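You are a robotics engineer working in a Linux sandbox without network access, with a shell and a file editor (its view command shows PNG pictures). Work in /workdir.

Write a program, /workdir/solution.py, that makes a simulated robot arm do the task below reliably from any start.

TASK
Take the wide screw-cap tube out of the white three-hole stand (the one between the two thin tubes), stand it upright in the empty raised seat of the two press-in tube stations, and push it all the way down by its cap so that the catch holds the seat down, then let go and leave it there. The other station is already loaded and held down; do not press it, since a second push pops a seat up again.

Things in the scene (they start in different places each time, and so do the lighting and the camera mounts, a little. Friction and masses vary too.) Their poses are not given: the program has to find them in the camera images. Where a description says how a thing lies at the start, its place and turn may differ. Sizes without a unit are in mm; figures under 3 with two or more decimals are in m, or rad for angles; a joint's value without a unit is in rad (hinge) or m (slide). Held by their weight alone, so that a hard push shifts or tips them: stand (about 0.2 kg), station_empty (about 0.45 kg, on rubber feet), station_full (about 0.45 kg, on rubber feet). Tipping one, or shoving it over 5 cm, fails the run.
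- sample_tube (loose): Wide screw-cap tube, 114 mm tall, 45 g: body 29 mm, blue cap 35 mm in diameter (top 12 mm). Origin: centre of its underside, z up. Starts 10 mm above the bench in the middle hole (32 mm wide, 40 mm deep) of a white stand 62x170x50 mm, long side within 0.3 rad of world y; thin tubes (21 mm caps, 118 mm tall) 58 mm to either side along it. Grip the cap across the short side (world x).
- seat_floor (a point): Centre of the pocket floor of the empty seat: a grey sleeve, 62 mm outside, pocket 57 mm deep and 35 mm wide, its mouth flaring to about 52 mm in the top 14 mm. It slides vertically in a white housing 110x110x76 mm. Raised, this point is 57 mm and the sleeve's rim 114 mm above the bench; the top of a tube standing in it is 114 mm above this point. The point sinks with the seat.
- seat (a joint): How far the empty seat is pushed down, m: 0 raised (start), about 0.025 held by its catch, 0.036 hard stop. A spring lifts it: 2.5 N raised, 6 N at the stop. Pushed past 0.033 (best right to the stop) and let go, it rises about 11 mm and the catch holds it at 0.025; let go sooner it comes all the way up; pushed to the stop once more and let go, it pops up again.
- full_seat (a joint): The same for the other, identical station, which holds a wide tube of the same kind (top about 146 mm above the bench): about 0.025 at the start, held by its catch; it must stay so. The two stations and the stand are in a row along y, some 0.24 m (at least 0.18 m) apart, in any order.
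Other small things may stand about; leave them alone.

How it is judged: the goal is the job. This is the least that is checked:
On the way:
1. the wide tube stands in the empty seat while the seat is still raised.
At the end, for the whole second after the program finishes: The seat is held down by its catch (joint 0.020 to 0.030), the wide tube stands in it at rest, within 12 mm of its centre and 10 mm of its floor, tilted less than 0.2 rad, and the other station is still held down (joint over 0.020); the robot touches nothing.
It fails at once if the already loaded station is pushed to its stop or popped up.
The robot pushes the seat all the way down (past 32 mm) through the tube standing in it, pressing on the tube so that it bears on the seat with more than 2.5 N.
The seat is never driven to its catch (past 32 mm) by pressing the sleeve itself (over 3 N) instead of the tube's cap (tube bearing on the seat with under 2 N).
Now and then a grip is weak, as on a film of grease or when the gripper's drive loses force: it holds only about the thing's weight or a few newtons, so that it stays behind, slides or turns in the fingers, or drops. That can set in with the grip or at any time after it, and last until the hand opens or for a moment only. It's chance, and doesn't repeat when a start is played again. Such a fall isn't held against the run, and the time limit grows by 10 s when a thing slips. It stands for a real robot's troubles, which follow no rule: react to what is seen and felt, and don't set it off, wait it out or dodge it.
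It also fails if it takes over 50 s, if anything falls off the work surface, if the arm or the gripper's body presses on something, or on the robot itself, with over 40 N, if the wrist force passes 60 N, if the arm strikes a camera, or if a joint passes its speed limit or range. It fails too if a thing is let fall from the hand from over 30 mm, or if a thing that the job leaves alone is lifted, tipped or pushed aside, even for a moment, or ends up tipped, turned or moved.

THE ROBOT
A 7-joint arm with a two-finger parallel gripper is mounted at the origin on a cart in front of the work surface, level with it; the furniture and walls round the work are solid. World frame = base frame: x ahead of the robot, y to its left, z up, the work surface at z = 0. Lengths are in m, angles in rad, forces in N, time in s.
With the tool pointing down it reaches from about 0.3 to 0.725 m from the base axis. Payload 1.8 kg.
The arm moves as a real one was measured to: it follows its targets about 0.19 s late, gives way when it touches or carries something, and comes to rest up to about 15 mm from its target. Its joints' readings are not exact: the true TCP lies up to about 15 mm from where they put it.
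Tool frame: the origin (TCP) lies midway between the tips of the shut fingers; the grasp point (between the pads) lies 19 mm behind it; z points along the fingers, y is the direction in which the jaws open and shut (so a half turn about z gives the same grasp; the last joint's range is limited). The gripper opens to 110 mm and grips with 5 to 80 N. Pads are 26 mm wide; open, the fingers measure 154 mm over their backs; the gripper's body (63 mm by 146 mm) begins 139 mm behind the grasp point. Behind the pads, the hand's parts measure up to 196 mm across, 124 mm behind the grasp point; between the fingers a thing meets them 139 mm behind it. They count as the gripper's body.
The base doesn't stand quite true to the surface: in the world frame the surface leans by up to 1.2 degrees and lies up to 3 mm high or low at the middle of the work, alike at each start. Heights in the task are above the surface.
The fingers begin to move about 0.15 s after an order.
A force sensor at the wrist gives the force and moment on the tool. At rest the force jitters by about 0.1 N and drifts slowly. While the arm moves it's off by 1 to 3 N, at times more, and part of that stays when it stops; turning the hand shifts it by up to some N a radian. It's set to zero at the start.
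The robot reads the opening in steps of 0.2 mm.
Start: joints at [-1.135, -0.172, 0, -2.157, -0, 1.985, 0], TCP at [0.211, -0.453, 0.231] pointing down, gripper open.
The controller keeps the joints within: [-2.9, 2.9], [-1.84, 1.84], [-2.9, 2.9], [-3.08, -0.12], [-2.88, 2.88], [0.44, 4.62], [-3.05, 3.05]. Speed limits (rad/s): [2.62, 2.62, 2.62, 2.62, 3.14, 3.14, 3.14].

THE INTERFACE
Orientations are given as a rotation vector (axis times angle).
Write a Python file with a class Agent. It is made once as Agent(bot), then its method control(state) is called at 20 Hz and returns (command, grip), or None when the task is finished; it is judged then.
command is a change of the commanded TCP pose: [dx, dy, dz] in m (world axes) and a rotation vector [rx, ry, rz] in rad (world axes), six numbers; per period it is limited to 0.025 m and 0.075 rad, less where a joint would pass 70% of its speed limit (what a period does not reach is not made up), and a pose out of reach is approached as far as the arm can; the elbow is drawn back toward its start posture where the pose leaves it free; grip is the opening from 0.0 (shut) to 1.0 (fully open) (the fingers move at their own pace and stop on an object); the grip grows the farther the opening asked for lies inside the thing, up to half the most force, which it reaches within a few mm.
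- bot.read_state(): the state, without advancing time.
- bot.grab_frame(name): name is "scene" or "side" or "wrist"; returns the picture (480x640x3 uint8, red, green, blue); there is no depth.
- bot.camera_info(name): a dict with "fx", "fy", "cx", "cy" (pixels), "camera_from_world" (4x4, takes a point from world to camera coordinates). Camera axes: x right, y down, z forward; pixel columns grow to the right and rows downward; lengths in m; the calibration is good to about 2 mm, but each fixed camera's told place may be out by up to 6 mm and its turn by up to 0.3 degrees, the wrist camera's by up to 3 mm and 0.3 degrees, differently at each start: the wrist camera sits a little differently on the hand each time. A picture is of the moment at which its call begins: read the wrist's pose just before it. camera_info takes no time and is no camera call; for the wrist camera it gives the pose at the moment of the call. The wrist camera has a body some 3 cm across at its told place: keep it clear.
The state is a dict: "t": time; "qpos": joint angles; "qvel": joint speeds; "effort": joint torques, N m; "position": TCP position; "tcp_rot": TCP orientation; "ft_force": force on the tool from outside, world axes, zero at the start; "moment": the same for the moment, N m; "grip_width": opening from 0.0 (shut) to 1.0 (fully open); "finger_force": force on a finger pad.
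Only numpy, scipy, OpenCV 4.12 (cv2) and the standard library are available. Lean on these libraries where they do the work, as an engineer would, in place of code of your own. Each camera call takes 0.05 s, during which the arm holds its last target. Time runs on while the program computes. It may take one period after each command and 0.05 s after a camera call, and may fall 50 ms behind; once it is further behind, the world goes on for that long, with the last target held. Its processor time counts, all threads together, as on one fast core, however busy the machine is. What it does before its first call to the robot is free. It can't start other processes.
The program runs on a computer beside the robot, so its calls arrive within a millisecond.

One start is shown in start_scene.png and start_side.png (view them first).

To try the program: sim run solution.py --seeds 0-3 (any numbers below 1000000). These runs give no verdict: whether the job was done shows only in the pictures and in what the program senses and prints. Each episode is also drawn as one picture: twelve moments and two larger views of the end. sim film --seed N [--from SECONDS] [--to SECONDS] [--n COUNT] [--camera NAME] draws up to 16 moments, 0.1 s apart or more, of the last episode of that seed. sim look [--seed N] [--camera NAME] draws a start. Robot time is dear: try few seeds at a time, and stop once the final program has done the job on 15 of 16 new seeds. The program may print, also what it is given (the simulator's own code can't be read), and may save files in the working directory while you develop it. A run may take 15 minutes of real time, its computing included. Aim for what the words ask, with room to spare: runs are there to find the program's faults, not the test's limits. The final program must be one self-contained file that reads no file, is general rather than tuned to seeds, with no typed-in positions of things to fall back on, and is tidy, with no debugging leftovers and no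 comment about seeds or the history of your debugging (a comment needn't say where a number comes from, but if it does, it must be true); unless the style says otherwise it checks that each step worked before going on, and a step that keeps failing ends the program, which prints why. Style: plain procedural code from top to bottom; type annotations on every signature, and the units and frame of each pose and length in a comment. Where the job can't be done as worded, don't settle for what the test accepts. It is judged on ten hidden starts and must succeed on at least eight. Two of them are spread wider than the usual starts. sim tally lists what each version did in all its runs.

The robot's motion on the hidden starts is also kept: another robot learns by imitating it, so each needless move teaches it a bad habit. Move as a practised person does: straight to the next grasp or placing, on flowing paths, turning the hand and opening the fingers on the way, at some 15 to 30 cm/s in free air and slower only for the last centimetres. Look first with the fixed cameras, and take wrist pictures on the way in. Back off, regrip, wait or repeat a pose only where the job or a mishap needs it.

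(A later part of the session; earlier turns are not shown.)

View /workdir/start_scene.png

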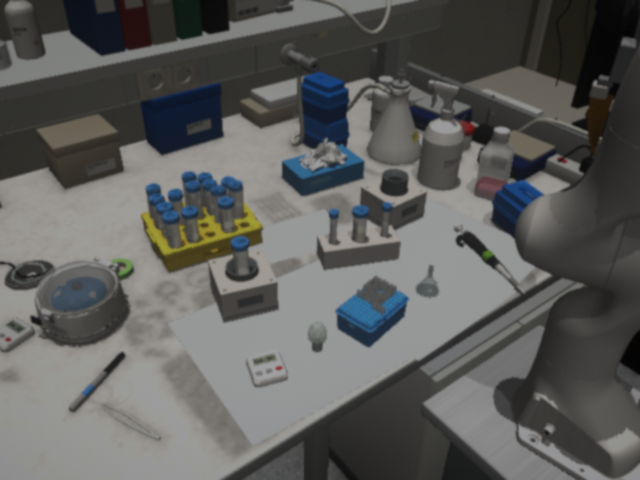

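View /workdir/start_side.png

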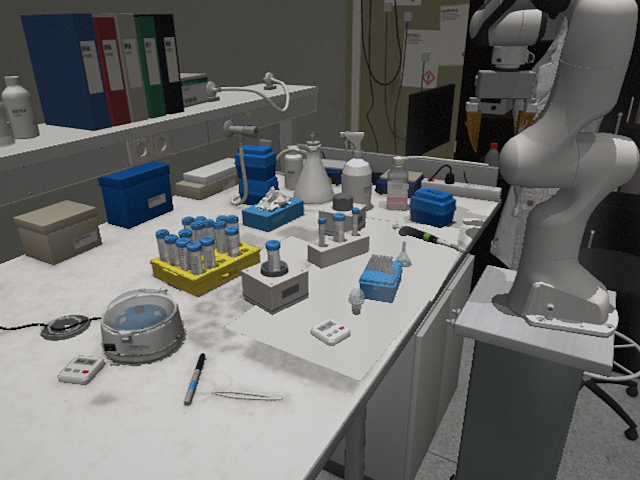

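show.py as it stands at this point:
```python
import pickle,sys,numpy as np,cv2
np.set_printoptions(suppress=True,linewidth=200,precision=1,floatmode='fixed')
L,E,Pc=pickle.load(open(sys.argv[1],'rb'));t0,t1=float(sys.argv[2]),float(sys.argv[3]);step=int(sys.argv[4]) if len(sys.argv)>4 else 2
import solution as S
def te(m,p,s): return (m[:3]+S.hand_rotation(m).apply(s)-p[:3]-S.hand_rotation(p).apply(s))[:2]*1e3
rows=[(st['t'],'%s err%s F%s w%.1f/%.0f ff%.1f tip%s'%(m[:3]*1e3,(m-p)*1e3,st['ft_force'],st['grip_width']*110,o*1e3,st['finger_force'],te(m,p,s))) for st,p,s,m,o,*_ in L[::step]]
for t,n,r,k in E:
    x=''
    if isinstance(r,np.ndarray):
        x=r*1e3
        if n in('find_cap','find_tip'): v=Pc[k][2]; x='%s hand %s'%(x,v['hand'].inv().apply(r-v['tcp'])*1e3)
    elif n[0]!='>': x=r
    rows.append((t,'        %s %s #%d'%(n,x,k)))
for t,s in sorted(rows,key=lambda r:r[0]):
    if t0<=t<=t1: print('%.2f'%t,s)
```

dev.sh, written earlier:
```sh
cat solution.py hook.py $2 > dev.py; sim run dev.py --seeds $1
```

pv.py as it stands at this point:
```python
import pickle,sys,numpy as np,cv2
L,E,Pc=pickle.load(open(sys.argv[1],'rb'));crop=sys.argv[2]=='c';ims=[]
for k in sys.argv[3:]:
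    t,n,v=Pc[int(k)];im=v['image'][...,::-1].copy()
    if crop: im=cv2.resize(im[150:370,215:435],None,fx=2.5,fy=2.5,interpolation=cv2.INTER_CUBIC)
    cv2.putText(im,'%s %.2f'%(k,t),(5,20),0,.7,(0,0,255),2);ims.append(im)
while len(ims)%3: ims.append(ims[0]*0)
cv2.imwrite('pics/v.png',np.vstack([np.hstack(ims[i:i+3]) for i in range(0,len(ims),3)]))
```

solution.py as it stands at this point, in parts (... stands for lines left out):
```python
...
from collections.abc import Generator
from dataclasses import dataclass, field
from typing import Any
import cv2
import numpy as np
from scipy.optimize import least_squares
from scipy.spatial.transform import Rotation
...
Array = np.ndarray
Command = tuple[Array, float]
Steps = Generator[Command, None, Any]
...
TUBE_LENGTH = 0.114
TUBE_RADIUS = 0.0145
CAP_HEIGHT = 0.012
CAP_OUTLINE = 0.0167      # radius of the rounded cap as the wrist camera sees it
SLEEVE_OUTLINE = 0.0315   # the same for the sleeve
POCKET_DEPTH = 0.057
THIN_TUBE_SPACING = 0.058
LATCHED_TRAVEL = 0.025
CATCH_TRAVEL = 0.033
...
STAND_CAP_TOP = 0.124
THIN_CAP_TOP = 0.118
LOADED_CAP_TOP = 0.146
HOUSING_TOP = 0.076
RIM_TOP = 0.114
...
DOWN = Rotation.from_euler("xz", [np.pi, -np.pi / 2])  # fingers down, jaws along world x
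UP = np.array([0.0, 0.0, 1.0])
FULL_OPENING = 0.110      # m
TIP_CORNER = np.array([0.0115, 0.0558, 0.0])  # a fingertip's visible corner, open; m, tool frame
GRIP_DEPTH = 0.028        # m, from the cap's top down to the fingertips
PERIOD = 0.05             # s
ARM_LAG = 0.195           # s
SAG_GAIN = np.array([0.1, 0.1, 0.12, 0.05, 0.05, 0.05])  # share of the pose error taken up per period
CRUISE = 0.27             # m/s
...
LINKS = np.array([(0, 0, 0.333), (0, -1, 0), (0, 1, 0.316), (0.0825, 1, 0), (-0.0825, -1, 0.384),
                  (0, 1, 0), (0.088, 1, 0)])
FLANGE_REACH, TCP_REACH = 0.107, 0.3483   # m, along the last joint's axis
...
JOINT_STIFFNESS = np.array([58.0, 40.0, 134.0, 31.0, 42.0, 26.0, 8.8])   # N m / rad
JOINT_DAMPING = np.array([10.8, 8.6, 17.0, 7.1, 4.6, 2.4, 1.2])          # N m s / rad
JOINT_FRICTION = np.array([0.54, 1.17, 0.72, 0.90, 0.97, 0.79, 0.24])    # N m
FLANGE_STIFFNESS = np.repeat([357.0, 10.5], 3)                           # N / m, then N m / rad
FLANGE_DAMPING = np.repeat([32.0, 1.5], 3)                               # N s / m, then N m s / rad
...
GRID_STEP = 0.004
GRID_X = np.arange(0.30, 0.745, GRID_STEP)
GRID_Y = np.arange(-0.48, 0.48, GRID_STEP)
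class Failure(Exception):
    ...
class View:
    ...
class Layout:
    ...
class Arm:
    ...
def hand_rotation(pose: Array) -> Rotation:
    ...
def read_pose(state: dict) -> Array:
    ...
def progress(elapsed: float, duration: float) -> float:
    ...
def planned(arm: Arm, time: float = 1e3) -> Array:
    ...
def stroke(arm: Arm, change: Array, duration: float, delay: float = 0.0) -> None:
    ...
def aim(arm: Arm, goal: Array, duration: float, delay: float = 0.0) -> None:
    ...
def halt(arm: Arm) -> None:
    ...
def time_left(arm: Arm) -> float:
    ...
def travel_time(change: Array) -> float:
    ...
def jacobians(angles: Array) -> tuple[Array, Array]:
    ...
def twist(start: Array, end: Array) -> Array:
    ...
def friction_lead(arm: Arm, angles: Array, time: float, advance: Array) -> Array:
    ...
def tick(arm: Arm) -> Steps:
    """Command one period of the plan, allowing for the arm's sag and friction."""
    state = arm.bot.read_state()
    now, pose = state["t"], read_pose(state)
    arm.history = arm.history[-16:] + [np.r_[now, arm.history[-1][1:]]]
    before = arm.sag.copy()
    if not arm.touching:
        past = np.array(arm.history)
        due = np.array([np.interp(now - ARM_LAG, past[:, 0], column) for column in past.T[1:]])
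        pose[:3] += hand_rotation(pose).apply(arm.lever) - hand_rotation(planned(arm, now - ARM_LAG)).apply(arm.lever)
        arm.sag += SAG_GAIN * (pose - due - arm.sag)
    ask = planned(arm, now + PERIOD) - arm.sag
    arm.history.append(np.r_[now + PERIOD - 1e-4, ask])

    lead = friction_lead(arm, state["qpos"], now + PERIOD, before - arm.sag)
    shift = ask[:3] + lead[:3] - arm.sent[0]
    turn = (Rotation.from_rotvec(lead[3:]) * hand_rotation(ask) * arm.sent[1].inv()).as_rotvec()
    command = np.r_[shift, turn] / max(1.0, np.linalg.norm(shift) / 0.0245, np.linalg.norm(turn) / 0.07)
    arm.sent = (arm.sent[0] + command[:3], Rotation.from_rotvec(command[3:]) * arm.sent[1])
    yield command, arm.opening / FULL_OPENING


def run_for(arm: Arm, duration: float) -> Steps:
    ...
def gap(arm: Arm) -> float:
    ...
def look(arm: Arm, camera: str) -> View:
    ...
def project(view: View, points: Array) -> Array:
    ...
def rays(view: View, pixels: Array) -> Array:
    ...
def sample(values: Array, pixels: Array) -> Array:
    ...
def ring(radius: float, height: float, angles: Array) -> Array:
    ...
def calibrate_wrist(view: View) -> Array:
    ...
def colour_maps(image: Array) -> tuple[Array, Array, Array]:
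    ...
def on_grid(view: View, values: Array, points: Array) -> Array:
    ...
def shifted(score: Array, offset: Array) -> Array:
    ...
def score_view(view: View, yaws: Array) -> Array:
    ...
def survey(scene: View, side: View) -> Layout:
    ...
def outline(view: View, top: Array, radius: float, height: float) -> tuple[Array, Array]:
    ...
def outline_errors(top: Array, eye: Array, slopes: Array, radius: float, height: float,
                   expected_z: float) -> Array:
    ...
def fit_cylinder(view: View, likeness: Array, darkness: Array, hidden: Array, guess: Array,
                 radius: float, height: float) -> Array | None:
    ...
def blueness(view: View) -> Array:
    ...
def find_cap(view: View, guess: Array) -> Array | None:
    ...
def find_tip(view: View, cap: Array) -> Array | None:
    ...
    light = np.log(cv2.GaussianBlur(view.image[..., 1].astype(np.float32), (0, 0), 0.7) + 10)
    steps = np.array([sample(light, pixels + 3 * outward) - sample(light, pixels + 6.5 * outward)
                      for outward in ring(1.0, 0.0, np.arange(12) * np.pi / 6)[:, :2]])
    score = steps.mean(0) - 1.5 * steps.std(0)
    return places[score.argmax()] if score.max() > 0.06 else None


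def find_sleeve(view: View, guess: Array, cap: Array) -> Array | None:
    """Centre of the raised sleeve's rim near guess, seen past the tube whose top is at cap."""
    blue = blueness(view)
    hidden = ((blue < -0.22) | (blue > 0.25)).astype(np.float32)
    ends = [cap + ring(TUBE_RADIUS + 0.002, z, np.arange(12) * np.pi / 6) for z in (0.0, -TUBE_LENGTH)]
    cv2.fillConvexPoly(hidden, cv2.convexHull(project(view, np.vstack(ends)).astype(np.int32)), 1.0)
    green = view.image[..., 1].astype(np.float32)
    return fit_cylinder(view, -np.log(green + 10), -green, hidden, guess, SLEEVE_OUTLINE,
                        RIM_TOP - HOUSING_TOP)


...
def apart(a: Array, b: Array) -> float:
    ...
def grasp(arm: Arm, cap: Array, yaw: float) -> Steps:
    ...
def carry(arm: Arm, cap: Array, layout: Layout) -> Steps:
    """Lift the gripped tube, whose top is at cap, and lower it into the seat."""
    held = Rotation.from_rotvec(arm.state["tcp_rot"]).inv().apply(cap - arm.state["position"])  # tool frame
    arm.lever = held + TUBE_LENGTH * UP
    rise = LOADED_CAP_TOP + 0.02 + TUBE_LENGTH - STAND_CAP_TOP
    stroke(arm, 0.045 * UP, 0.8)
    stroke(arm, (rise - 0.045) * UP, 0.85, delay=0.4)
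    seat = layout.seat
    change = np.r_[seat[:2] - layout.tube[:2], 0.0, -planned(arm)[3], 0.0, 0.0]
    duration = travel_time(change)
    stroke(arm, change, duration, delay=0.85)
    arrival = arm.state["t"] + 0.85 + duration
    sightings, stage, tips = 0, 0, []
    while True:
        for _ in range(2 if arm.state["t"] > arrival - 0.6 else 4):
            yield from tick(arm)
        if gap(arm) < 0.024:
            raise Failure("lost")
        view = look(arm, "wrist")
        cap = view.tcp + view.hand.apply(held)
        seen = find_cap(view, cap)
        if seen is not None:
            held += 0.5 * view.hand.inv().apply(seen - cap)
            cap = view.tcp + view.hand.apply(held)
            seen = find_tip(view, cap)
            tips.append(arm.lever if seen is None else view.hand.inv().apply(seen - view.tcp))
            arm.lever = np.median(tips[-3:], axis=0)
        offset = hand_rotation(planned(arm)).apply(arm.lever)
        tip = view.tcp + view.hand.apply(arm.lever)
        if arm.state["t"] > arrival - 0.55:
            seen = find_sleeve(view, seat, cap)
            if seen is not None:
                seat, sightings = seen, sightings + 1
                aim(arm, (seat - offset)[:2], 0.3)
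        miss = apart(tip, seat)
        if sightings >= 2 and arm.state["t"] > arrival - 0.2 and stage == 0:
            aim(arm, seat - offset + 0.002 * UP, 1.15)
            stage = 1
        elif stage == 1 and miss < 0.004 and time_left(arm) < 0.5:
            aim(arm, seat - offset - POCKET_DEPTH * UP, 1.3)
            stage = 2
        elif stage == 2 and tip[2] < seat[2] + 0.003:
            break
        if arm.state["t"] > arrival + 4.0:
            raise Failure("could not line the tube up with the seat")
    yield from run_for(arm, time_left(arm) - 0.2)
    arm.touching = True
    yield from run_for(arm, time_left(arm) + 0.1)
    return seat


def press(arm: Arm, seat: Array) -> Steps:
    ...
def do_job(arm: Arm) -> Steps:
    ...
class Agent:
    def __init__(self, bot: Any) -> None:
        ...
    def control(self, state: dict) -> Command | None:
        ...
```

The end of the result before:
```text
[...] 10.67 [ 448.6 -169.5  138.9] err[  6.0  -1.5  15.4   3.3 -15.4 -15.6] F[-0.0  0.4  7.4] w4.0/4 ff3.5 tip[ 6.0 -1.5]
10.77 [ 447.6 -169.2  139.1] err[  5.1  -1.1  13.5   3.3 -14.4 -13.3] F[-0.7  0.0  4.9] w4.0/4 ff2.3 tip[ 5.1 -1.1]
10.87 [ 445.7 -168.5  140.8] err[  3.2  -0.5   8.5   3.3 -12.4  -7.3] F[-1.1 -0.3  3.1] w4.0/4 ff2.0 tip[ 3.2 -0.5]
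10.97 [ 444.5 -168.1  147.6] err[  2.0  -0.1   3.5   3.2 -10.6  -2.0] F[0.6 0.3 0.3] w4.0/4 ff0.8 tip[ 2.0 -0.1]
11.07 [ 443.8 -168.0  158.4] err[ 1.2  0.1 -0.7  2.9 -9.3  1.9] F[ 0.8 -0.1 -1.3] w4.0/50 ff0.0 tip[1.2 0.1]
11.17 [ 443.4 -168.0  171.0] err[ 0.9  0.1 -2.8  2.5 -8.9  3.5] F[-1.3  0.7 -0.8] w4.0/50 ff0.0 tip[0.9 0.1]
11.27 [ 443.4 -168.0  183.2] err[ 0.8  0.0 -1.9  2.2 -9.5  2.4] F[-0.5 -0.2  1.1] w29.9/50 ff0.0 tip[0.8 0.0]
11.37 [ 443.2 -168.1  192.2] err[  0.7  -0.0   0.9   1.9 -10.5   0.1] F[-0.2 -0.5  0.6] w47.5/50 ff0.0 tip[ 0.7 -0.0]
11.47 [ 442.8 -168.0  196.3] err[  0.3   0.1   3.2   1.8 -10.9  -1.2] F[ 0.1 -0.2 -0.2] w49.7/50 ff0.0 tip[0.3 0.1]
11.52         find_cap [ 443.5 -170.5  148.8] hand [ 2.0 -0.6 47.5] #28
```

```bash
cd /workdir; python3 - <<'E'
s=open('solution.py').read()
a=s.index("    if not arm.touching:\n        past");b=s.index("    ask = planned")
s=s[:a]+'''    past = np.array(arm.history)
    due = np.array([np.interp(now - ARM_LAG, past[:, 0], column) for column in past.T[1:]])
    pose[:3] += hand_rotation(pose).apply(arm.lever) - hand_rotation(planned(arm, now - ARM_LAG)).apply(arm.lever)
    arm.sag += SAG_GAIN * [1, 1, not arm.touching, 1, 1, 1] * (pose - due - arm.sag)
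'''+s[b:]
open('solution.py','w').write(s)
E
cat > summ.py <<'E'
import pickle,sys,numpy as np,re,solution as S
np.set_printoptions(suppress=True,linewidth=200,precision=1,floatmode='fixed')
for line in sys.stdin:
    m=re.search(r'runs/\d+.pkl',line)
    if 'drawn' in line: continue
    print(line.rstrip().replace('peaks (forces smoothed over 0.04 s; joint_speed as a share of its limit):',''))
    if not m: continue
    L,E,Pc=pickle.load(open(m.group(),'rb'))
    H=[(t,n,Pc[k][2]['hand'].inv().apply(r-Pc[k][2]['tcp'])*1e3) for t,n,r,k in E if n in('find_cap','find_tip') and r is not None]
    held=[l for l in L if l[0]['finger_force']>.05 and l[4]<.025 and l[4]>.01]
    if not held: continue
    t0,t1=held[0][0]['t'],held[-1][0]['t']
    c=np.array([h[2] for h in H if h[1]=='find_cap' and t0<h[0]<t1]);p=np.array([h[2] for h in H if h[1]=='find_tip' and t0<h[0]<t1])
    ff=[l[0]['finger_force'] for l in held[2:]]
    if len(c) and len(p): print('      cap',c[0],c[-1],'tip',p[0],p[-1],'ff %.1f..%.1f'%(min(ff),max(ff)),'miss',[n for t,n,r,k in E if n[0]=='f' and r is None and t>t0])
    sl=[r for t,n,r,k in E if n=='find_sleeve' and r is not None]
    if sl:
        T=[(l[3][:3]+S.hand_rotation(l[3]).apply(l[2])-sl[-1],l[0]['ft_force']) for l in held[len(held)//2:]]
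        a=[x[0][:2]*1e3 for x in T if -.02<x[0][2]<0];f=[x[1][2] for x in T if -.045<x[0][2]<.01]
        if a: print('      mouth',a[0],a[-1],'Fz %.1f..%.1f'%(min(f),max(f)),'end z %.1f'%(T[-1][0][2]*1e3),'Fend %.1f'%T[-1][1][2])
E
sh dev.sh 1-12 | python3 summ.py
```

```text
seed 1: ran (13.23 s, 0.13 s of it while the program computed)
   {'wrist_N': 15.49, 'joint_speed': 0.27}
  printed:
    [0.56533552 0.29232792 0.11206398] [0.56258808 0.30079805 0.1452268 ] [0.5747614  0.29758802 0.16644309]
    runs/404515753.pkl t=11.9 [(0.0, 'do_job'), (0.3, 'grasp'), (4.4, 'carry'), (9.0, 'press')]
      cap [ -2.2   0.2 -29.8] [ -2.1   0.1 -29.6] tip [-1.0  1.1 83.1] [-1.3  0.9 84.4] ff 40.0..40.0 miss ['find_sleeve', 'find_sleeve']
      mouth [ 2.6 -1.4] [ 1.9 -1.0] Fz -0.7..5.2 end z -47.4 Fend 3.7
seed 2: ran (12.75 s, 0.05 s of it while the program computed)
   {'wrist_N': 13.33, 'joint_speed': 0.32}
  printed:
    [ 0.48766736 -0.01790713  0.11256172] [ 0.4890599  -0.01613221  0.17191547] [ 0.48915581 -0.01787807  0.14848992]
    runs/420550192.pkl t=11.4 [(0.0, 'do_job'), (0.1, 'grasp'), (3.9, 'carry'), (8.2, 'press')]
      cap [ -3.3   0.1 -32.4] [ -3.6  -0.0 -31.8] tip [-0.8  1.4 81.5] [-1.2  1.2 82.2] ff 40.0..40.0 miss []
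      mouth [-3.6 -2.7] [-0.3 -0.2] Fz -1.8..1.7 end z -55.7 Fend 0.7
seed 3: ran (13.45 s, 0.2 s of it while the program computed)
   {'wrist_N': 13.72, 'joint_speed': 0.31}
  printed:
    [0.54332762 0.32877844 0.11006857] [0.54115344 0.33180781 0.1471396 ] [0.55018747 0.33570941 0.16736211]
    runs/404204507.pkl t=12.0 [(0.0, 'do_job'), (0.3, 'grasp'), (4.1, 'carry'), (9.2, 'press')]
      cap [ -2.5   0.2 -32.8] [ -2.7   0.3 -32.1] tip [-1.0  0.5 81.4] [-0.7  0.3 81.8] ff 40.0..40.1 miss ['find_sleeve', 'find_sleeve', 'find_sleeve']
      mouth [ 1.9 -1.6] [ 2.0 -0.8] Fz -1.3..5.6 end z -49.4 Fend 9.8
seed 4: ran (12.5 s, 0.15 s of it while the program computed)
   {'wrist_N': 15.52, 'joint_speed': 0.24}
  printed:
    [0.57592526 0.06486453 0.11364373] [0.57894096 0.0649986  0.15119101] [0.57330444 0.07075193 0.17231829]
    runs/414745465.pkl t=11.1 [(0.0, 'do_job'), (0.2, 'grasp'), (3.8, 'carry'), (8.1, 'press')]
      cap [ -2.4   0.3 -31.0] [ -1.3   0.1 -18.3] tip [11.5 -6.2 92.6] [16.9  0.5 94.2] ff 2.0..40.4 miss ['find_tip', 'find_tip', 'find_tip', 'find_tip', 'find_tip', 'find_sleeve', 'find_tip', 'find_sleeve', 'find_tip', 'find_tip', 'find_tip', 'find_tip', 'find_tip', 'find_tip', 'find_tip', 'find_tip', 'find_tip']
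      mouth [ 0.2 -1.6] [ 2.2 -4.0] Fz -0.6..6.8 end z -48.1 Fend 9.7
seed 5: ran (14.6 s, 0.25 s of it while the program computed)
   {'wrist_N': 18.12, 'joint_speed': 0.26}
  printed:
    [ 0.5251498  -0.15197118  0.08124678] [ 0.5251498  -0.15197118  0.13824678] None
    runs/445371991.pkl t=13.2 [(0.0, 'do_job'), (0.3, 'grasp'), (4.5, 'carry'), (9.5, 'press')]
      cap [ -3.9   0.2 -32.2] [ -4.2   0.1 -31.7] tip [31.0 -4.3 76.7] [35.4  6.1 75.0] ff 40.0..40.0 miss ['find_tip', 'find_tip', 'find_tip', 'find_tip', 'find_tip', 'find_tip', 'find_tip', 'find_tip', 'find_tip', 'find_tip', 'find_tip', 'find_tip', 'find_tip', 'find_tip', 'find_tip', 'find_tip', 'find_tip', 'find_tip', 'find_tip', 'find_tip', 'find_tip', 'find_tip', 'find_cap', 'find_cap']
seed 6: ran (14.65 s, 0.2 s of it while the program computed)
   {'wrist_N': 16.96, 'joint_speed': 0.29}
  printed:
    [ 0.52123931 -0.17976866  0.11576488] [ 0.52366935 -0.18016293  0.15046453] [ 0.51105788 -0.17206833  0.15904996]
    runs/446272362.pkl t=13.2 [(0.0, 'do_job'), (0.2, 'grasp'), (4.9, 'carry'), (10.3, 'press')]
      cap [ -3.4   0.3 -33.6] [ -3.3   0.1 -34.0] tip [30.2  0.6 75.1] [32.3 -7.1 73.9] ff 40.0..40.0 miss ['find_tip', 'find_tip', 'find_tip', 'find_tip', 'find_tip', 'find_tip', 'find_tip', 'find_tip', 'find_tip', 'find_tip', 'find_tip', 'find_tip', 'find_tip', 'find_tip', 'find_tip', 'find_tip', 'find_tip', 'find_tip', 'find_tip']
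      mouth [ 0.8 -0.4] [ 3.5 -3.0] Fz -1.5..6.9 end z -49.4 Fend 9.4
seed 7: ran (12.82 s, 0.23 s of it while the program computed)
   {'wrist_N': 14.92, 'joint_speed': 0.35}
  printed:
    [ 0.63947719 -0.25107498  0.11501698] [ 0.64302019 -0.24214731  0.14769633] [ 0.62999301 -0.2460563   0.16946128]
    runs/454506531.pkl t=11.4 [(0.0, 'do_job'), (0.2, 'grasp'), (4.1, 'carry'), (8.5, 'press')]
      cap [ -1.5   0.2 -30.7] [ -1.6   0.2 -30.5] tip [ 0.0  0.2 82.9] [ 0.0  0.2 83.5] ff 40.0..40.0 miss []
      mouth [-0.0 -0.7] [ 0.4 -0.6] Fz -0.9..6.1 end z -50.2 Fend 4.5
seed 8: ran (13.47 s, 0.23 s of it while the program computed)
   {'wrist_N': 13.02, 'joint_speed': 0.25}
  printed:
    [ 0.54338164 -0.26704977  0.11783025] [ 0.54635788 -0.26377525  0.17254148] [ 0.54487824 -0.26607261  0.1484818 ]
    runs/491720650.pkl t=12.0 [(0.0, 'do_job'), (0.2, 'grasp'), (4.4, 'carry'), (8.8, 'press')]
      cap [ -2.3   0.2 -33.4] [ -2.6   0.0 -32.4] tip [-2.9  1.5 81.1] [-3.0  1.2 81.5] ff 40.0..40.0 miss []
      mouth [-0.1  1.3] [0.1 1.8] Fz -1.5..0.4 end z -59.8 Fend 0.7
seed 9: ran (13.1 s)
   {'wrist_N': 11.6, 'joint_speed': 0.33}
  printed:
    [ 0.63125638 -0.25003058  0.1195566 ] [ 0.63329272 -0.24660993  0.17341615] [ 0.63199093 -0.24796745  0.14883142]
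    runs/512409839.pkl t=11.8 [(0.0, 'do_job'), (0.1, 'grasp'), (4.1, 'carry'), (8.5, 'press')]
      cap [ -1.3   0.1 -31.0] [ -1.5  -0.0 -30.8] tip [ 0.8  0.9 82.7] [27.8  0.4 79.3] ff 40.0..40.0 miss ['find_tip']
      mouth [ 0.5 -0.2] [0.8 1.0] Fz -1.5..3.7 end z -58.2 Fend -2.9
seed 10: ran (12.52 s, 0.37 s of it while the program computed)
   {'wrist_N': 15.43, 'joint_speed': 0.3}
  printed:
    [ 0.60861293 -0.20036741  0.1160213 ] [ 0.60799842 -0.19226122  0.14816726] [ 0.61936863 -0.19366766  0.16979034]
    runs/481589585.pkl t=11.1 [(0.0, 'do_job'), (0.2, 'grasp'), (4.0, 'carry'), (8.2, 'press')]
      cap [ -0.4   0.2 -31.5] [ -0.6   0.2 -31.1] tip [ 0.1 -0.2 82.4] [ 1.0 -0.2 83.1] ff 40.0..40.0 miss ['find_tip']
      mouth [ 0.5 -0.8] [1.1 0.4] Fz -1.9..5.4 end z -48.6 Fend 4.3
seed 11: ran (14.02 s, 0.23 s of it while the program computed)
   {'wrist_N': 14.79, 'joint_speed': 0.37}
  printed:
    [0.49081924 0.03548936 0.11166891] [0.49558162 0.03842232 0.14978522] [0.47979574 0.03913879 0.17109948]
    runs/506348910.pkl t=12.6 [(0.0, 'do_job'), (0.2, 'grasp'), (5.3, 'carry'), (9.7, 'press')]
      cap [  1.1   0.0 -34.8] [  0.7  -0.0 -33.9] tip [ 2.5 -0.1 80.1] [ 2.7 -0.0 80.0] ff 40.0..40.0 miss []
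      mouth [-2.4 -1.1] [-1.2  0.1] Fz -0.6..5.6 end z -50.6 Fend 0.0
seed 12: ran (13.22 s, 0.12 s of it while the program computed)
   {'wrist_N': 14.11, 'joint_speed': 0.25}
  printed:
    [ 0.4910897  -0.15805816  0.11484204] [ 0.49359665 -0.15591606  0.17128797] [ 0.49220634 -0.15764076  0.14792683]
    runs/512217954.pkl t=11.9 [(0.0, 'do_job'), (0.2, 'grasp'), (4.4, 'carry'), (8.7, 'press')]
      cap [ -2.3   0.3 -32.0] [ -2.5   0.3 -31.6] tip [-0.8  0.9 81.8] [25.5 -2.1 79.0] ff 40.0..40.0 miss []
      mouth [-0.6  2.2] [-0.4  1.0] Fz -1.3..-0.1 end z -58.0 Fend 0.5
12 run
```

```bash
cd /workdir; python3 show.py runs/454506531.pkl 6.6 9.3 1 | cut -c1-150; python3 show.py runs/481589585.pkl 6.9 8.4 1| cut -c1-150; python3 - <<'E'
import pickle,numpy as np,cv2,solution as S
ims=[]
for f in '454506531 481589585 404515753 445371991 446272362 414745465'.split():
    L,E,Pc=pickle.load(open('runs/%s.pkl'%f,'rb'))
    ks=[e for e in E if e[1]=='find_sleeve']
    for e in (ks[len(ks)//2],ks[-1],None):
        k=e[3] if e else ks[-1][3]+1
        v=S.View(**Pc[k][2]);im=cv2.resize(v.image[170:340,240:410,::-1],None,fx=3,fy=3,interpolation=cv2.INTER_CUBIC)
        if e and e[2] is not None:
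            for p in S.outline(v,e[2],.0315,.038)[0]: cv2.circle(im,tuple(((p-[240,170]+.5)*3).astype(int)),1,(0,0,255),-1)
        for x in E:
            if x[1]=='find_tip' and x[3]==k and x[2] is not None: cv2.circle(im,tuple(((S.project(v,x[2])-[240,170]+.5)*3).astype(int)),2,(0,255,0),-1)
        cv2.putText(im,'%s %d'%(f,k),(5,20),0,.6,(0,0,255),2);ims.append(im)
cv2.imwrite('pics/v.png',np.hstack([np.vstack([np.hstack(ims[j*9+i*3:j*9+i*3+3]) for i in range(3)]) for j in range(2)]))
E
```

View /workdir/pics/v.png

```text
6.61 [ 640.3 -257.4  245.6] err[ 1.0 -5.0 -5.9 -4.2  1.3 -0.5] F[ 1.0 -1.6  0.4] w30.5/18 ff40.0 tip[ 1.1 -4.9]
6.66         find_cap [ 640.1 -255.8  276.0] hand [ -1.6   0.2 -30.3] #21
6.66         find_tip [ 640.1 -257.3  161.9] hand [-0.0  0.2 83.7] #21
6.66         find_sleeve [ 638.3 -252.1  112.5] #21
6.71 [ 640.3 -257.0  245.0] err[ 1.1 -4.6 -4.7 -2.5  1.7  0.4] F[ 0.8 -0.1  0.2] w30.5/18 ff40.0 tip[ 1.0 -4.5]
6.76 [ 640.4 -256.7  245.0] err[ 1.5 -4.4 -2.7 -2.1  1.7  0.3] F[ 0.5 -0.4  0.0] w30.5/18 ff40.0 tip[ 1.5 -4.2]
6.81         find_cap [ 640.4 -255.3  275.6] hand [ -1.5   0.1 -30.5] #22
6.81         find_tip [ 640.3 -256.6  161.5] hand [ 0.1  0.1 83.6] #22
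6.81         find_sleeve [ 638.2 -252.3  112.6] #22
6.86 [ 640.5 -256.2  243.7] err[ 1.6 -3.8  1.3 -1.2  1.9  0.8] F[ 0.8 -0.4  0.4] w30.5/18 ff40.0 tip[ 1.6 -3.6]
6.91 [ 640.5 -255.8  242.1] err[ 2.1 -3.7  3.1 -0.8  2.1  1.2] F[-0.0 -0.0  0.4] w30.5/18 ff40.0 tip[ 2.0 -3.6]
6.96         find_cap [ 640.4 -254.3  272.6] hand [ -1.6   0.1 -30.5] #23
6.96         find_tip [ 640.3 -255.7  158.6] hand [ 0.0  0.1 83.5] #23
7.01         find_sleeve [ 638.6 -252.0  112.8] #23
7.06 [ 640.9 -255.0  233.2] err[ 2.5 -2.9  4.9  0.6  2.2  1.2] F[-1.2 -0.2 -0.1] w30.5/18 ff40.0 tip[ 2.4 -2.7]
7.11 [ 640.5 -254.6  230.1] err[ 2.1 -2.3  5.4  1.0  2.8  2.4] F[-0.2  0.3  0.2] w30.5/18 ff40.0 tip[ 1.9 -2.1]
7.16         find_cap [ 640.4 -253.2  260.8] hand [ -1.4   0.2 -30.7] #24
7.16         find_tip [ 640.1 -254.5  146.7] hand [ 0.1  0.2 83.4] #24
7.16         find_sleeve [ 638.8 -251.7  113.5] #24
7.26 [ 640.7 -254.0  218.7] err[ 2.2 -1.9  4.7  2.0  2.6  1.5] F[ 0.5 -0.2 -0.5] w30.5/18 ff40.0 tip[ 2.0 -1.7]
7.31 [ 640.2 -253.6  215.3] err[ 1.5 -1.6  4.6  2.3  3.1  2.8] F[0.3 0.0 0.1] w30.5/18 ff40.0 tip[ 1.3 -1.4]
7.36         find_cap [ 640.2 -252.1  245.7] hand [ -1.6   0.1 -30.4] #25
7.36         find_tip [ 639.8 -253.4  131.8] hand [ 0.1  0.1 83.5] #25
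7.36         find_sleeve [ 639.0 -251.8  116.3] #25
7.41 [ 640.3 -253.2  209.2] err[ 1.5 -1.3  4.0  3.0  3.0  2.1] F[-0.5 -0.4 -0.3] w30.5/18 ff40.0 tip[ 1.3 -1.0]
7.46 [ 640.2 -252.9  206.0] err[ 1.2 -1.2  5.2  3.4  3.0  1.9] F[ 0.0 -0.3 -0.6] w30.5/18 ff40.0 tip[ 1.0 -1.0]
7.51         find_cap [ 640.1 -251.3  236.3] hand [ -1.7   0.1 -30.3] #26
7.51         find_tip [ 639.9 -252.7  122.4] hand [ 0.0  0.1 83.6] #26
7.51         find_sleeve [ 639.4 -251.1  113.8] #26
7.56 [ 640.1 -252.2  199.8] err[ 1.1 -0.6  2.1  4.1  2.9  1.5] F[ 0.5 -0.2 -0.1] w30.5/18 ff40.0 tip[ 1.0 -0.3]
7.61 [ 639.7 -252.0  196.8] err[ 0.6 -0.3  1.6  4.2  2.9  1.8] F[0.1 0.5 0.1] w30.5/18 ff40.0 tip[ 0.4 -0.1]
7.66         find_cap [ 639.6 -250.5  227.3] hand [ -1.6   0.2 -30.5] #27
7.66         find_tip [ 639.4 -251.8  113.2] hand [ 0.0  0.2 83.5] #27
7.66         find_sleeve [ 639.5 -251.1  115.0] #27
7.71 [ 639.8 -252.0  190.2] err[ 0.6 -0.3  1.5  4.2  2.0  1.3] F[ 0.4 -0.1 -0.2] w30.5/18 ff40.0 tip[ 0.5 -0.1]
7.76 [ 639.8 -251.9  186.5] err[ 0.5 -0.3  1.5  4.2  1.9  2.0] F[-0.0  0.2 -0.9] w30.5/18 ff40.0 tip[ 0.3 -0.2]
7.81 [ 640.0 -251.9  182.9] err[ 0.6 -0.5  1.4  4.2  1.5  1.7] F[0.3 0.6 2.0] w30.5/18 ff40.0 tip[ 0.5 -0.4]
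7.86 [ 640.2 -251.8  179.3] err[ 0.7 -0.6  1.4  4.1  1.1  1.6] F[0.3 0.4 2.1] w30.5/18 ff40.0 tip[ 0.6 -0.5]
7.91 [ 640.2 -251.5  175.9] err[ 0.6 -0.5  1.7  4.0  0.8  1.8] F[-0.7  0.6  2.2] w30.5/18 ff40.0 tip[ 0.5 -0.4]
7.96 [ 640.2 -251.4  172.8] err[ 0.6 -0.3  2.3  3.9  0.4  1.6] F[-0.4 -0.1  3.2] w30.5/18 ff40.0 tip[ 0.5 -0.3]
8.01 [ 640.2 -251.3  170.0] err[ 0.6 -0.2  3.1  3.8 -0.1  1.3] F[-1.0 -0.3  3.6] w30.5/18 ff40.0 tip[ 0.5 -0.2]
8.06 [ 640.2 -251.2  167.4] err[ 0.6 -0.2  4.1  3.6 -0.7  0.8] F[-1.2  0.4  4.2] w30.5/18 ff40.0 tip[ 0.5 -0.2]
8.11 [ 640.2 -251.2  164.7] err[ 0.6 -0.2  5.1  3.4 -1.3  0.2] F[-0.9  0.6  3.8] w30.5/18 ff40.0 tip[ 0.6 -0.3]
8.16 [ 640.2 -251.1  162.2] err[ 0.6 -0.1  6.2  3.5 -1.8 -0.4] F[-1.1  0.6  4.0] w30.5/18 ff40.0 tip[ 0.6 -0.2]
8.21 [ 640.2 -251.2  159.6] err[ 0.5 -0.1  7.2  3.3 -2.4 -1.0] F[-1.1  0.7  4.9] w30.5/18 ff40.0 tip[ 0.6 -0.3]
8.26 [ 640.1 -251.1  157.0] err[ 0.5 -0.1  8.0  3.3 -2.8 -1.5] F[-0.8 -0.1  6.1] w30.5/18 ff40.0 tip[ 0.6 -0.3]
8.31 [ 640.1 -251.0  154.6] err[ 0.5  0.0  8.5  3.2 -3.2 -1.9] F[-1.1  0.3  5.8] w30.5/18 ff40.0 tip[ 0.7 -0.3]
8.36 [ 640.1 -251.0  152.4] err[ 0.4  0.0  8.6  3.3 -3.6 -2.0] F[0.2 0.2 3.5] w30.5/18 ff40.0 tip[ 0.6 -0.3]
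8.41 [ 640.0 -251.0  150.2] err[ 0.4  0.0  8.2  3.2 -3.8 -2.0] F[-1.4  1.2  4.7] w30.5/18 ff40.0 tip[ 0.6 -0.3]
8.46 [ 640.0 -251.0  148.3] err[ 0.4  0.1  7.5  3.3 -4.0 -1.8] F[-0.5  0.9  4.5] w30.5/18 ff40.0 tip[ 0.6 -0.3]
8.51 [ 640.0 -250.9  147.0] err[ 0.4  0.1  6.8  3.5 -4.3 -1.6] F[-0.8  0.5  5.1] w30.5/56 ff40.0 tip[ 0.5 -0.3]
8.51         >press  #27
8.56 [ 640.1 -251.0  146.6] err[ 0.5  0.1  6.5  3.5 -4.4 -1.6] F[-0.4  0.6  6.8] w30.5/56 ff40.0 tip[ 0.6 -0.3]
8.61 [ 640.1 -250.8  146.5] err[ 0.5  0.2  6.5  3.6 -4.6 -1.4] F[-0.9  0.5  7.4] w30.5/56 ff40.0 tip[0.5 0.2]
8.66 [ 640.2 -250.8  146.5] err[ 0.5  0.3  6.5  3.6 -4.9 -1.4] F[-0.8  0.5  6.9] w30.5/56 ff40.0 tip[0.5 0.3]
8.71 [ 640.0 -250.8  146.2] err[ 0.4  0.3  6.3  3.7 -5.0 -0.8] F[ 0.6 -0.5  0.3] w39.6/56 ff0.0 tip[0.4 0.3]
8.76 [ 639.3 -250.8  144.9] err[-0.3  0.3  4.9  3.4 -4.6  1.4] F[-0.1 -0.8  0.3] w50.3/56 ff0.0 tip[-0.3  0.3]
8.81 [ 638.8 -251.0  143.5] err[-0.8  0.1  3.5  2.9 -4.3  3.5] F[ 0.2 -0.2 -0.2] w53.9/56 ff0.0 tip[-0.8  0.1]
8.86 [ 638.5 -251.2  142.8] err[-1.1 -0.2  2.5  2.5 -4.2  4.6] F[ 0.3 -0.0 -0.9] w55.3/56 ff0.0 tip[-1.1 -0.2]
8.91 [ 638.5 -251.4  142.8] err[-1.2 -0.4  1.1  2.3 -4.3  4.7] F[-0.1 -0.2 -0.7] w55.7/56 ff0.0 tip[-1.2 -0.4]
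8.96 [ 638.6 -251.6  143.9] err[-1.0 -0.6 -1.4  2.1 -4.4  4.8] F[ 0.1  0.4 -0.8] w55.9/56 ff0.0 tip[-1.0 -0.6]
9.01 [ 638.9 -251.7  146.3] err[-0.7 -0.7 -4.6  2.1 -4.2  5.4] F[ 0.4  0.8 -0.9] w55.9/56 ff0.0 tip[-0.7 -0.7]
9.06 [ 639.3 -251.9  150.1] err[-0.3 -0.8 -7.8  1.9 -3.9  6.0] F[ 0.2  0.5 -1.6] w56.0/56 ff0.0 tip[-0.3 -0.8]
9.11 [ 639.9 -251.9  155.3] err[  0.4  -0.9 -10.2   1.3  -3.2   5.9] F[ 0.5 -0.3 -2.6] w56.0/56 ff0.0 tip[ 0.4 -0.9]
9.16         find_cap [ 643.0 -242.1  147.7] hand [-9.8 -3.2  7.6] #28
9.21 [ 641.1 -251.7  167.7] err[ 1.6 -0.7 -9.9  0.2 -2.4  3.2] F[ 0.9 -0.6 -1.2] w56.0/4 ff0.0 tip[ 1.6 -0.7]
9.26 [ 641.5 -251.7  173.4] err[ 2.1 -0.6 -7.3 -0.0 -2.8  1.1] F[ 0.3 -0.3 -1.2] w56.0/4 ff0.0 tip[ 2.1 -0.6]
6.90 [ 607.8 -201.9  226.5] err[ 0.3 -1.5  5.6 -1.2  3.8 -0.3] F[-0.7 -0.0 -0.0] w30.5/18 ff40.0 tip[ 0.3 -1.2]
6.95 [ 607.9 -201.8  222.0] err[ 0.3 -1.3  4.6 -1.0  4.3  0.4] F[-0.2  0.0 -0.2] w30.5/18 ff40.0 tip[ 0.2 -0.9]
7.00         find_cap [ 607.8 -201.3  252.8] hand [ -0.7   0.2 -30.8] #23
7.00         find_tip [ 608.1 -202.4  138.8] hand [ 0.9 -0.2 83.3] #23
7.00         find_sleeve [ 608.4 -200.5  112.8] #23
7.05 [ 608.4 -201.6  212.8] err[ 0.8 -1.1  1.8 -0.6  5.3  1.3] F[ 0.8  0.4 -0.9] w30.5/18 ff40.0 tip[ 0.7 -0.7]
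7.10 [ 608.6 -201.5  208.7] err[ 0.8 -0.9  0.6 -0.5  6.0  2.2] F[-0.5 -0.2 -1.6] w30.5/18 ff40.0 tip[ 0.6 -0.4]
7.15         find_cap [ 608.4 -200.9  239.5] hand [ -0.7   0.2 -30.8] #24
7.15         find_tip [ 608.6 -201.9  125.4] hand [ 0.9 -0.2 83.2] #24
7.15         find_sleeve [ 608.5 -200.3  113.6] #24
7.20 [ 609.0 -201.2  201.6] err[ 1.3 -0.7 -1.0  0.2  6.2  2.4] F[ 0.2 -0.4 -1.9] w30.5/18 ff40.0 tip[ 1.1 -0.2]
7.25 [ 609.1 -200.8  198.7] err[ 0.9 -1.3 -0.6  0.7  6.4  2.8] F[ 0.2 -1.0 -1.0] w30.5/18 ff40.0 tip[ 0.7 -0.7]
7.30         find_cap [ 609.0 -200.4  229.8] hand [ -0.6   0.2 -31.1] #25
7.30         find_tip [ 609.1 -201.3  115.6] hand [ 1.0 -0.2 83.1] #25
7.30         find_sleeve [ 608.6 -200.4  116.0] #25
7.35 [ 609.5 -200.2  193.2] err[ 1.3 -0.6 -0.6  1.8  5.7  1.9] F[-0.4 -0.0 -0.1] w30.5/18 ff40.0 tip[ 1.1 -0.2]
7.40 [ 609.4 -199.8  190.5] err[ 1.2 -0.3  0.2  2.4  5.5  1.9] F[-0.4  0.9  0.0] w30.5/18 ff40.0 tip[1.1 0.2]
7.45 [ 609.5 -199.6  187.7] err[ 1.3 -0.1  1.0  2.7  5.1  1.4] F[-0.3  1.1 -0.6] w30.5/18 ff40.0 tip[1.1 0.4]
7.50 [ 609.6 -199.5  184.5] err[1.3 0.0 1.4 2.8 4.6 0.7] F[-0.3  0.7  0.8] w30.5/18 ff40.0 tip[1.2 0.4]
7.55 [ 609.5 -199.4  181.2] err[1.2 0.0 1.7 2.8 4.2 0.3] F[-1.0  0.1  1.4] w30.5/18 ff40.0 tip[1.2 0.4]
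7.60 [ 609.6 -199.3  178.1] err[ 1.2  0.1  2.2  2.8  3.8 -0.4] F[-0.6  0.6  1.9] w30.5/18 ff40.0 tip[1.3 0.4]
7.65 [ 609.5 -199.3  175.1] err[ 1.1  0.1  2.9  2.6  3.4 -0.7] F[-0.1  0.2  2.0] w30.5/18 ff40.0 tip[1.2 0.4]
7.70 [ 609.5 -199.4  172.3] err[ 1.1  0.1  3.7  2.5  2.9 -1.4] F[-0.1  0.1  2.9] w30.5/18 ff40.0 tip[1.2 0.3]
7.75 [ 609.4 -199.4  169.6] err[ 1.1  0.1  4.6  2.3  2.5 -2.0] F[-0.0 -0.4  3.7] w30.5/18 ff40.0 tip[1.2 0.3]
7.80 [ 609.4 -199.4  166.8] err[ 1.0  0.1  5.5  2.2  2.0 -2.6] F[-0.4  1.0  3.5] w30.5/18 ff40.0 tip[1.2 0.3]
7.85 [ 609.4 -199.3  164.1] err[ 1.0  0.1  6.4  2.0  1.6 -3.3] F[-0.6  0.6  4.1] w30.5/18 ff40.0 tip[1.3 0.3]
7.90 [ 609.4 -199.3  161.3] err[ 1.0  0.2  7.2  1.9  1.2 -3.9] F[-1.3  0.4  3.9] w30.5/18 ff40.0 tip[1.3 0.3]
7.95 [ 609.3 -199.3  158.6] err[ 0.9  0.2  7.8  1.8  0.8 -4.4] F[-1.5  0.2  5.4] w30.5/18 ff40.0 tip[1.3 0.2]
8.00 [ 609.3 -199.2  156.1] err[ 0.9  0.3  8.3  1.9  0.6 -4.8] F[-1.4  0.0  5.1] w30.5/18 ff40.0 tip[1.3 0.3]
8.05 [ 609.3 -199.1  153.9] err[ 0.9  0.3  8.5  2.0  0.3 -5.0] F[-1.0  0.5  5.4] w30.5/18 ff40.0 tip[1.3 0.4]
8.10 [ 609.3 -199.1  152.2] err[ 0.9  0.3  8.5  2.1  0.0 -5.2] F[-1.0  1.5  4.6] w30.5/18 ff40.0 tip[1.3 0.3]
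8.15 [ 609.2 -199.1  150.6] err[ 0.8  0.3  8.1  2.0 -0.1 -5.1] F[-0.7  2.2  4.3] w30.5/18 ff40.0 tip[1.2 0.3]
8.20 [ 609.2 -199.1  149.4] err[ 0.8  0.3  7.5  2.2 -0.4 -5.2] F[-0.9  1.5  4.7] w30.5/56 ff40.0 tip[1.2 0.3]
8.20         >press  #25
8.25 [ 609.1 -199.2  148.8] err[ 0.7  0.3  7.0  2.0 -0.6 -5.3] F[-0.9  1.1  4.7] w30.5/56 ff40.0 tip[1.2 0.2]
8.30 [ 609.1 -199.3  148.6] err[ 0.7  0.2  6.9  2.0 -0.9 -5.4] F[-0.4  1.1  4.8] w30.5/56 ff40.0 tip[0.7 0.2]
8.35 [ 609.1 -199.3  148.6] err[ 0.7  0.2  6.9  2.0 -1.1 -5.4] F[-0.6  1.0  5.1] w30.5/56 ff40.0 tip[0.7 0.2]
8.40 [ 608.9 -199.4  148.3] err[ 0.5  0.0  6.6  1.8 -1.3 -5.0] F[-0.0  0.6  1.1] w39.6/56 ff0.0 tip[0.5 0.0]
```

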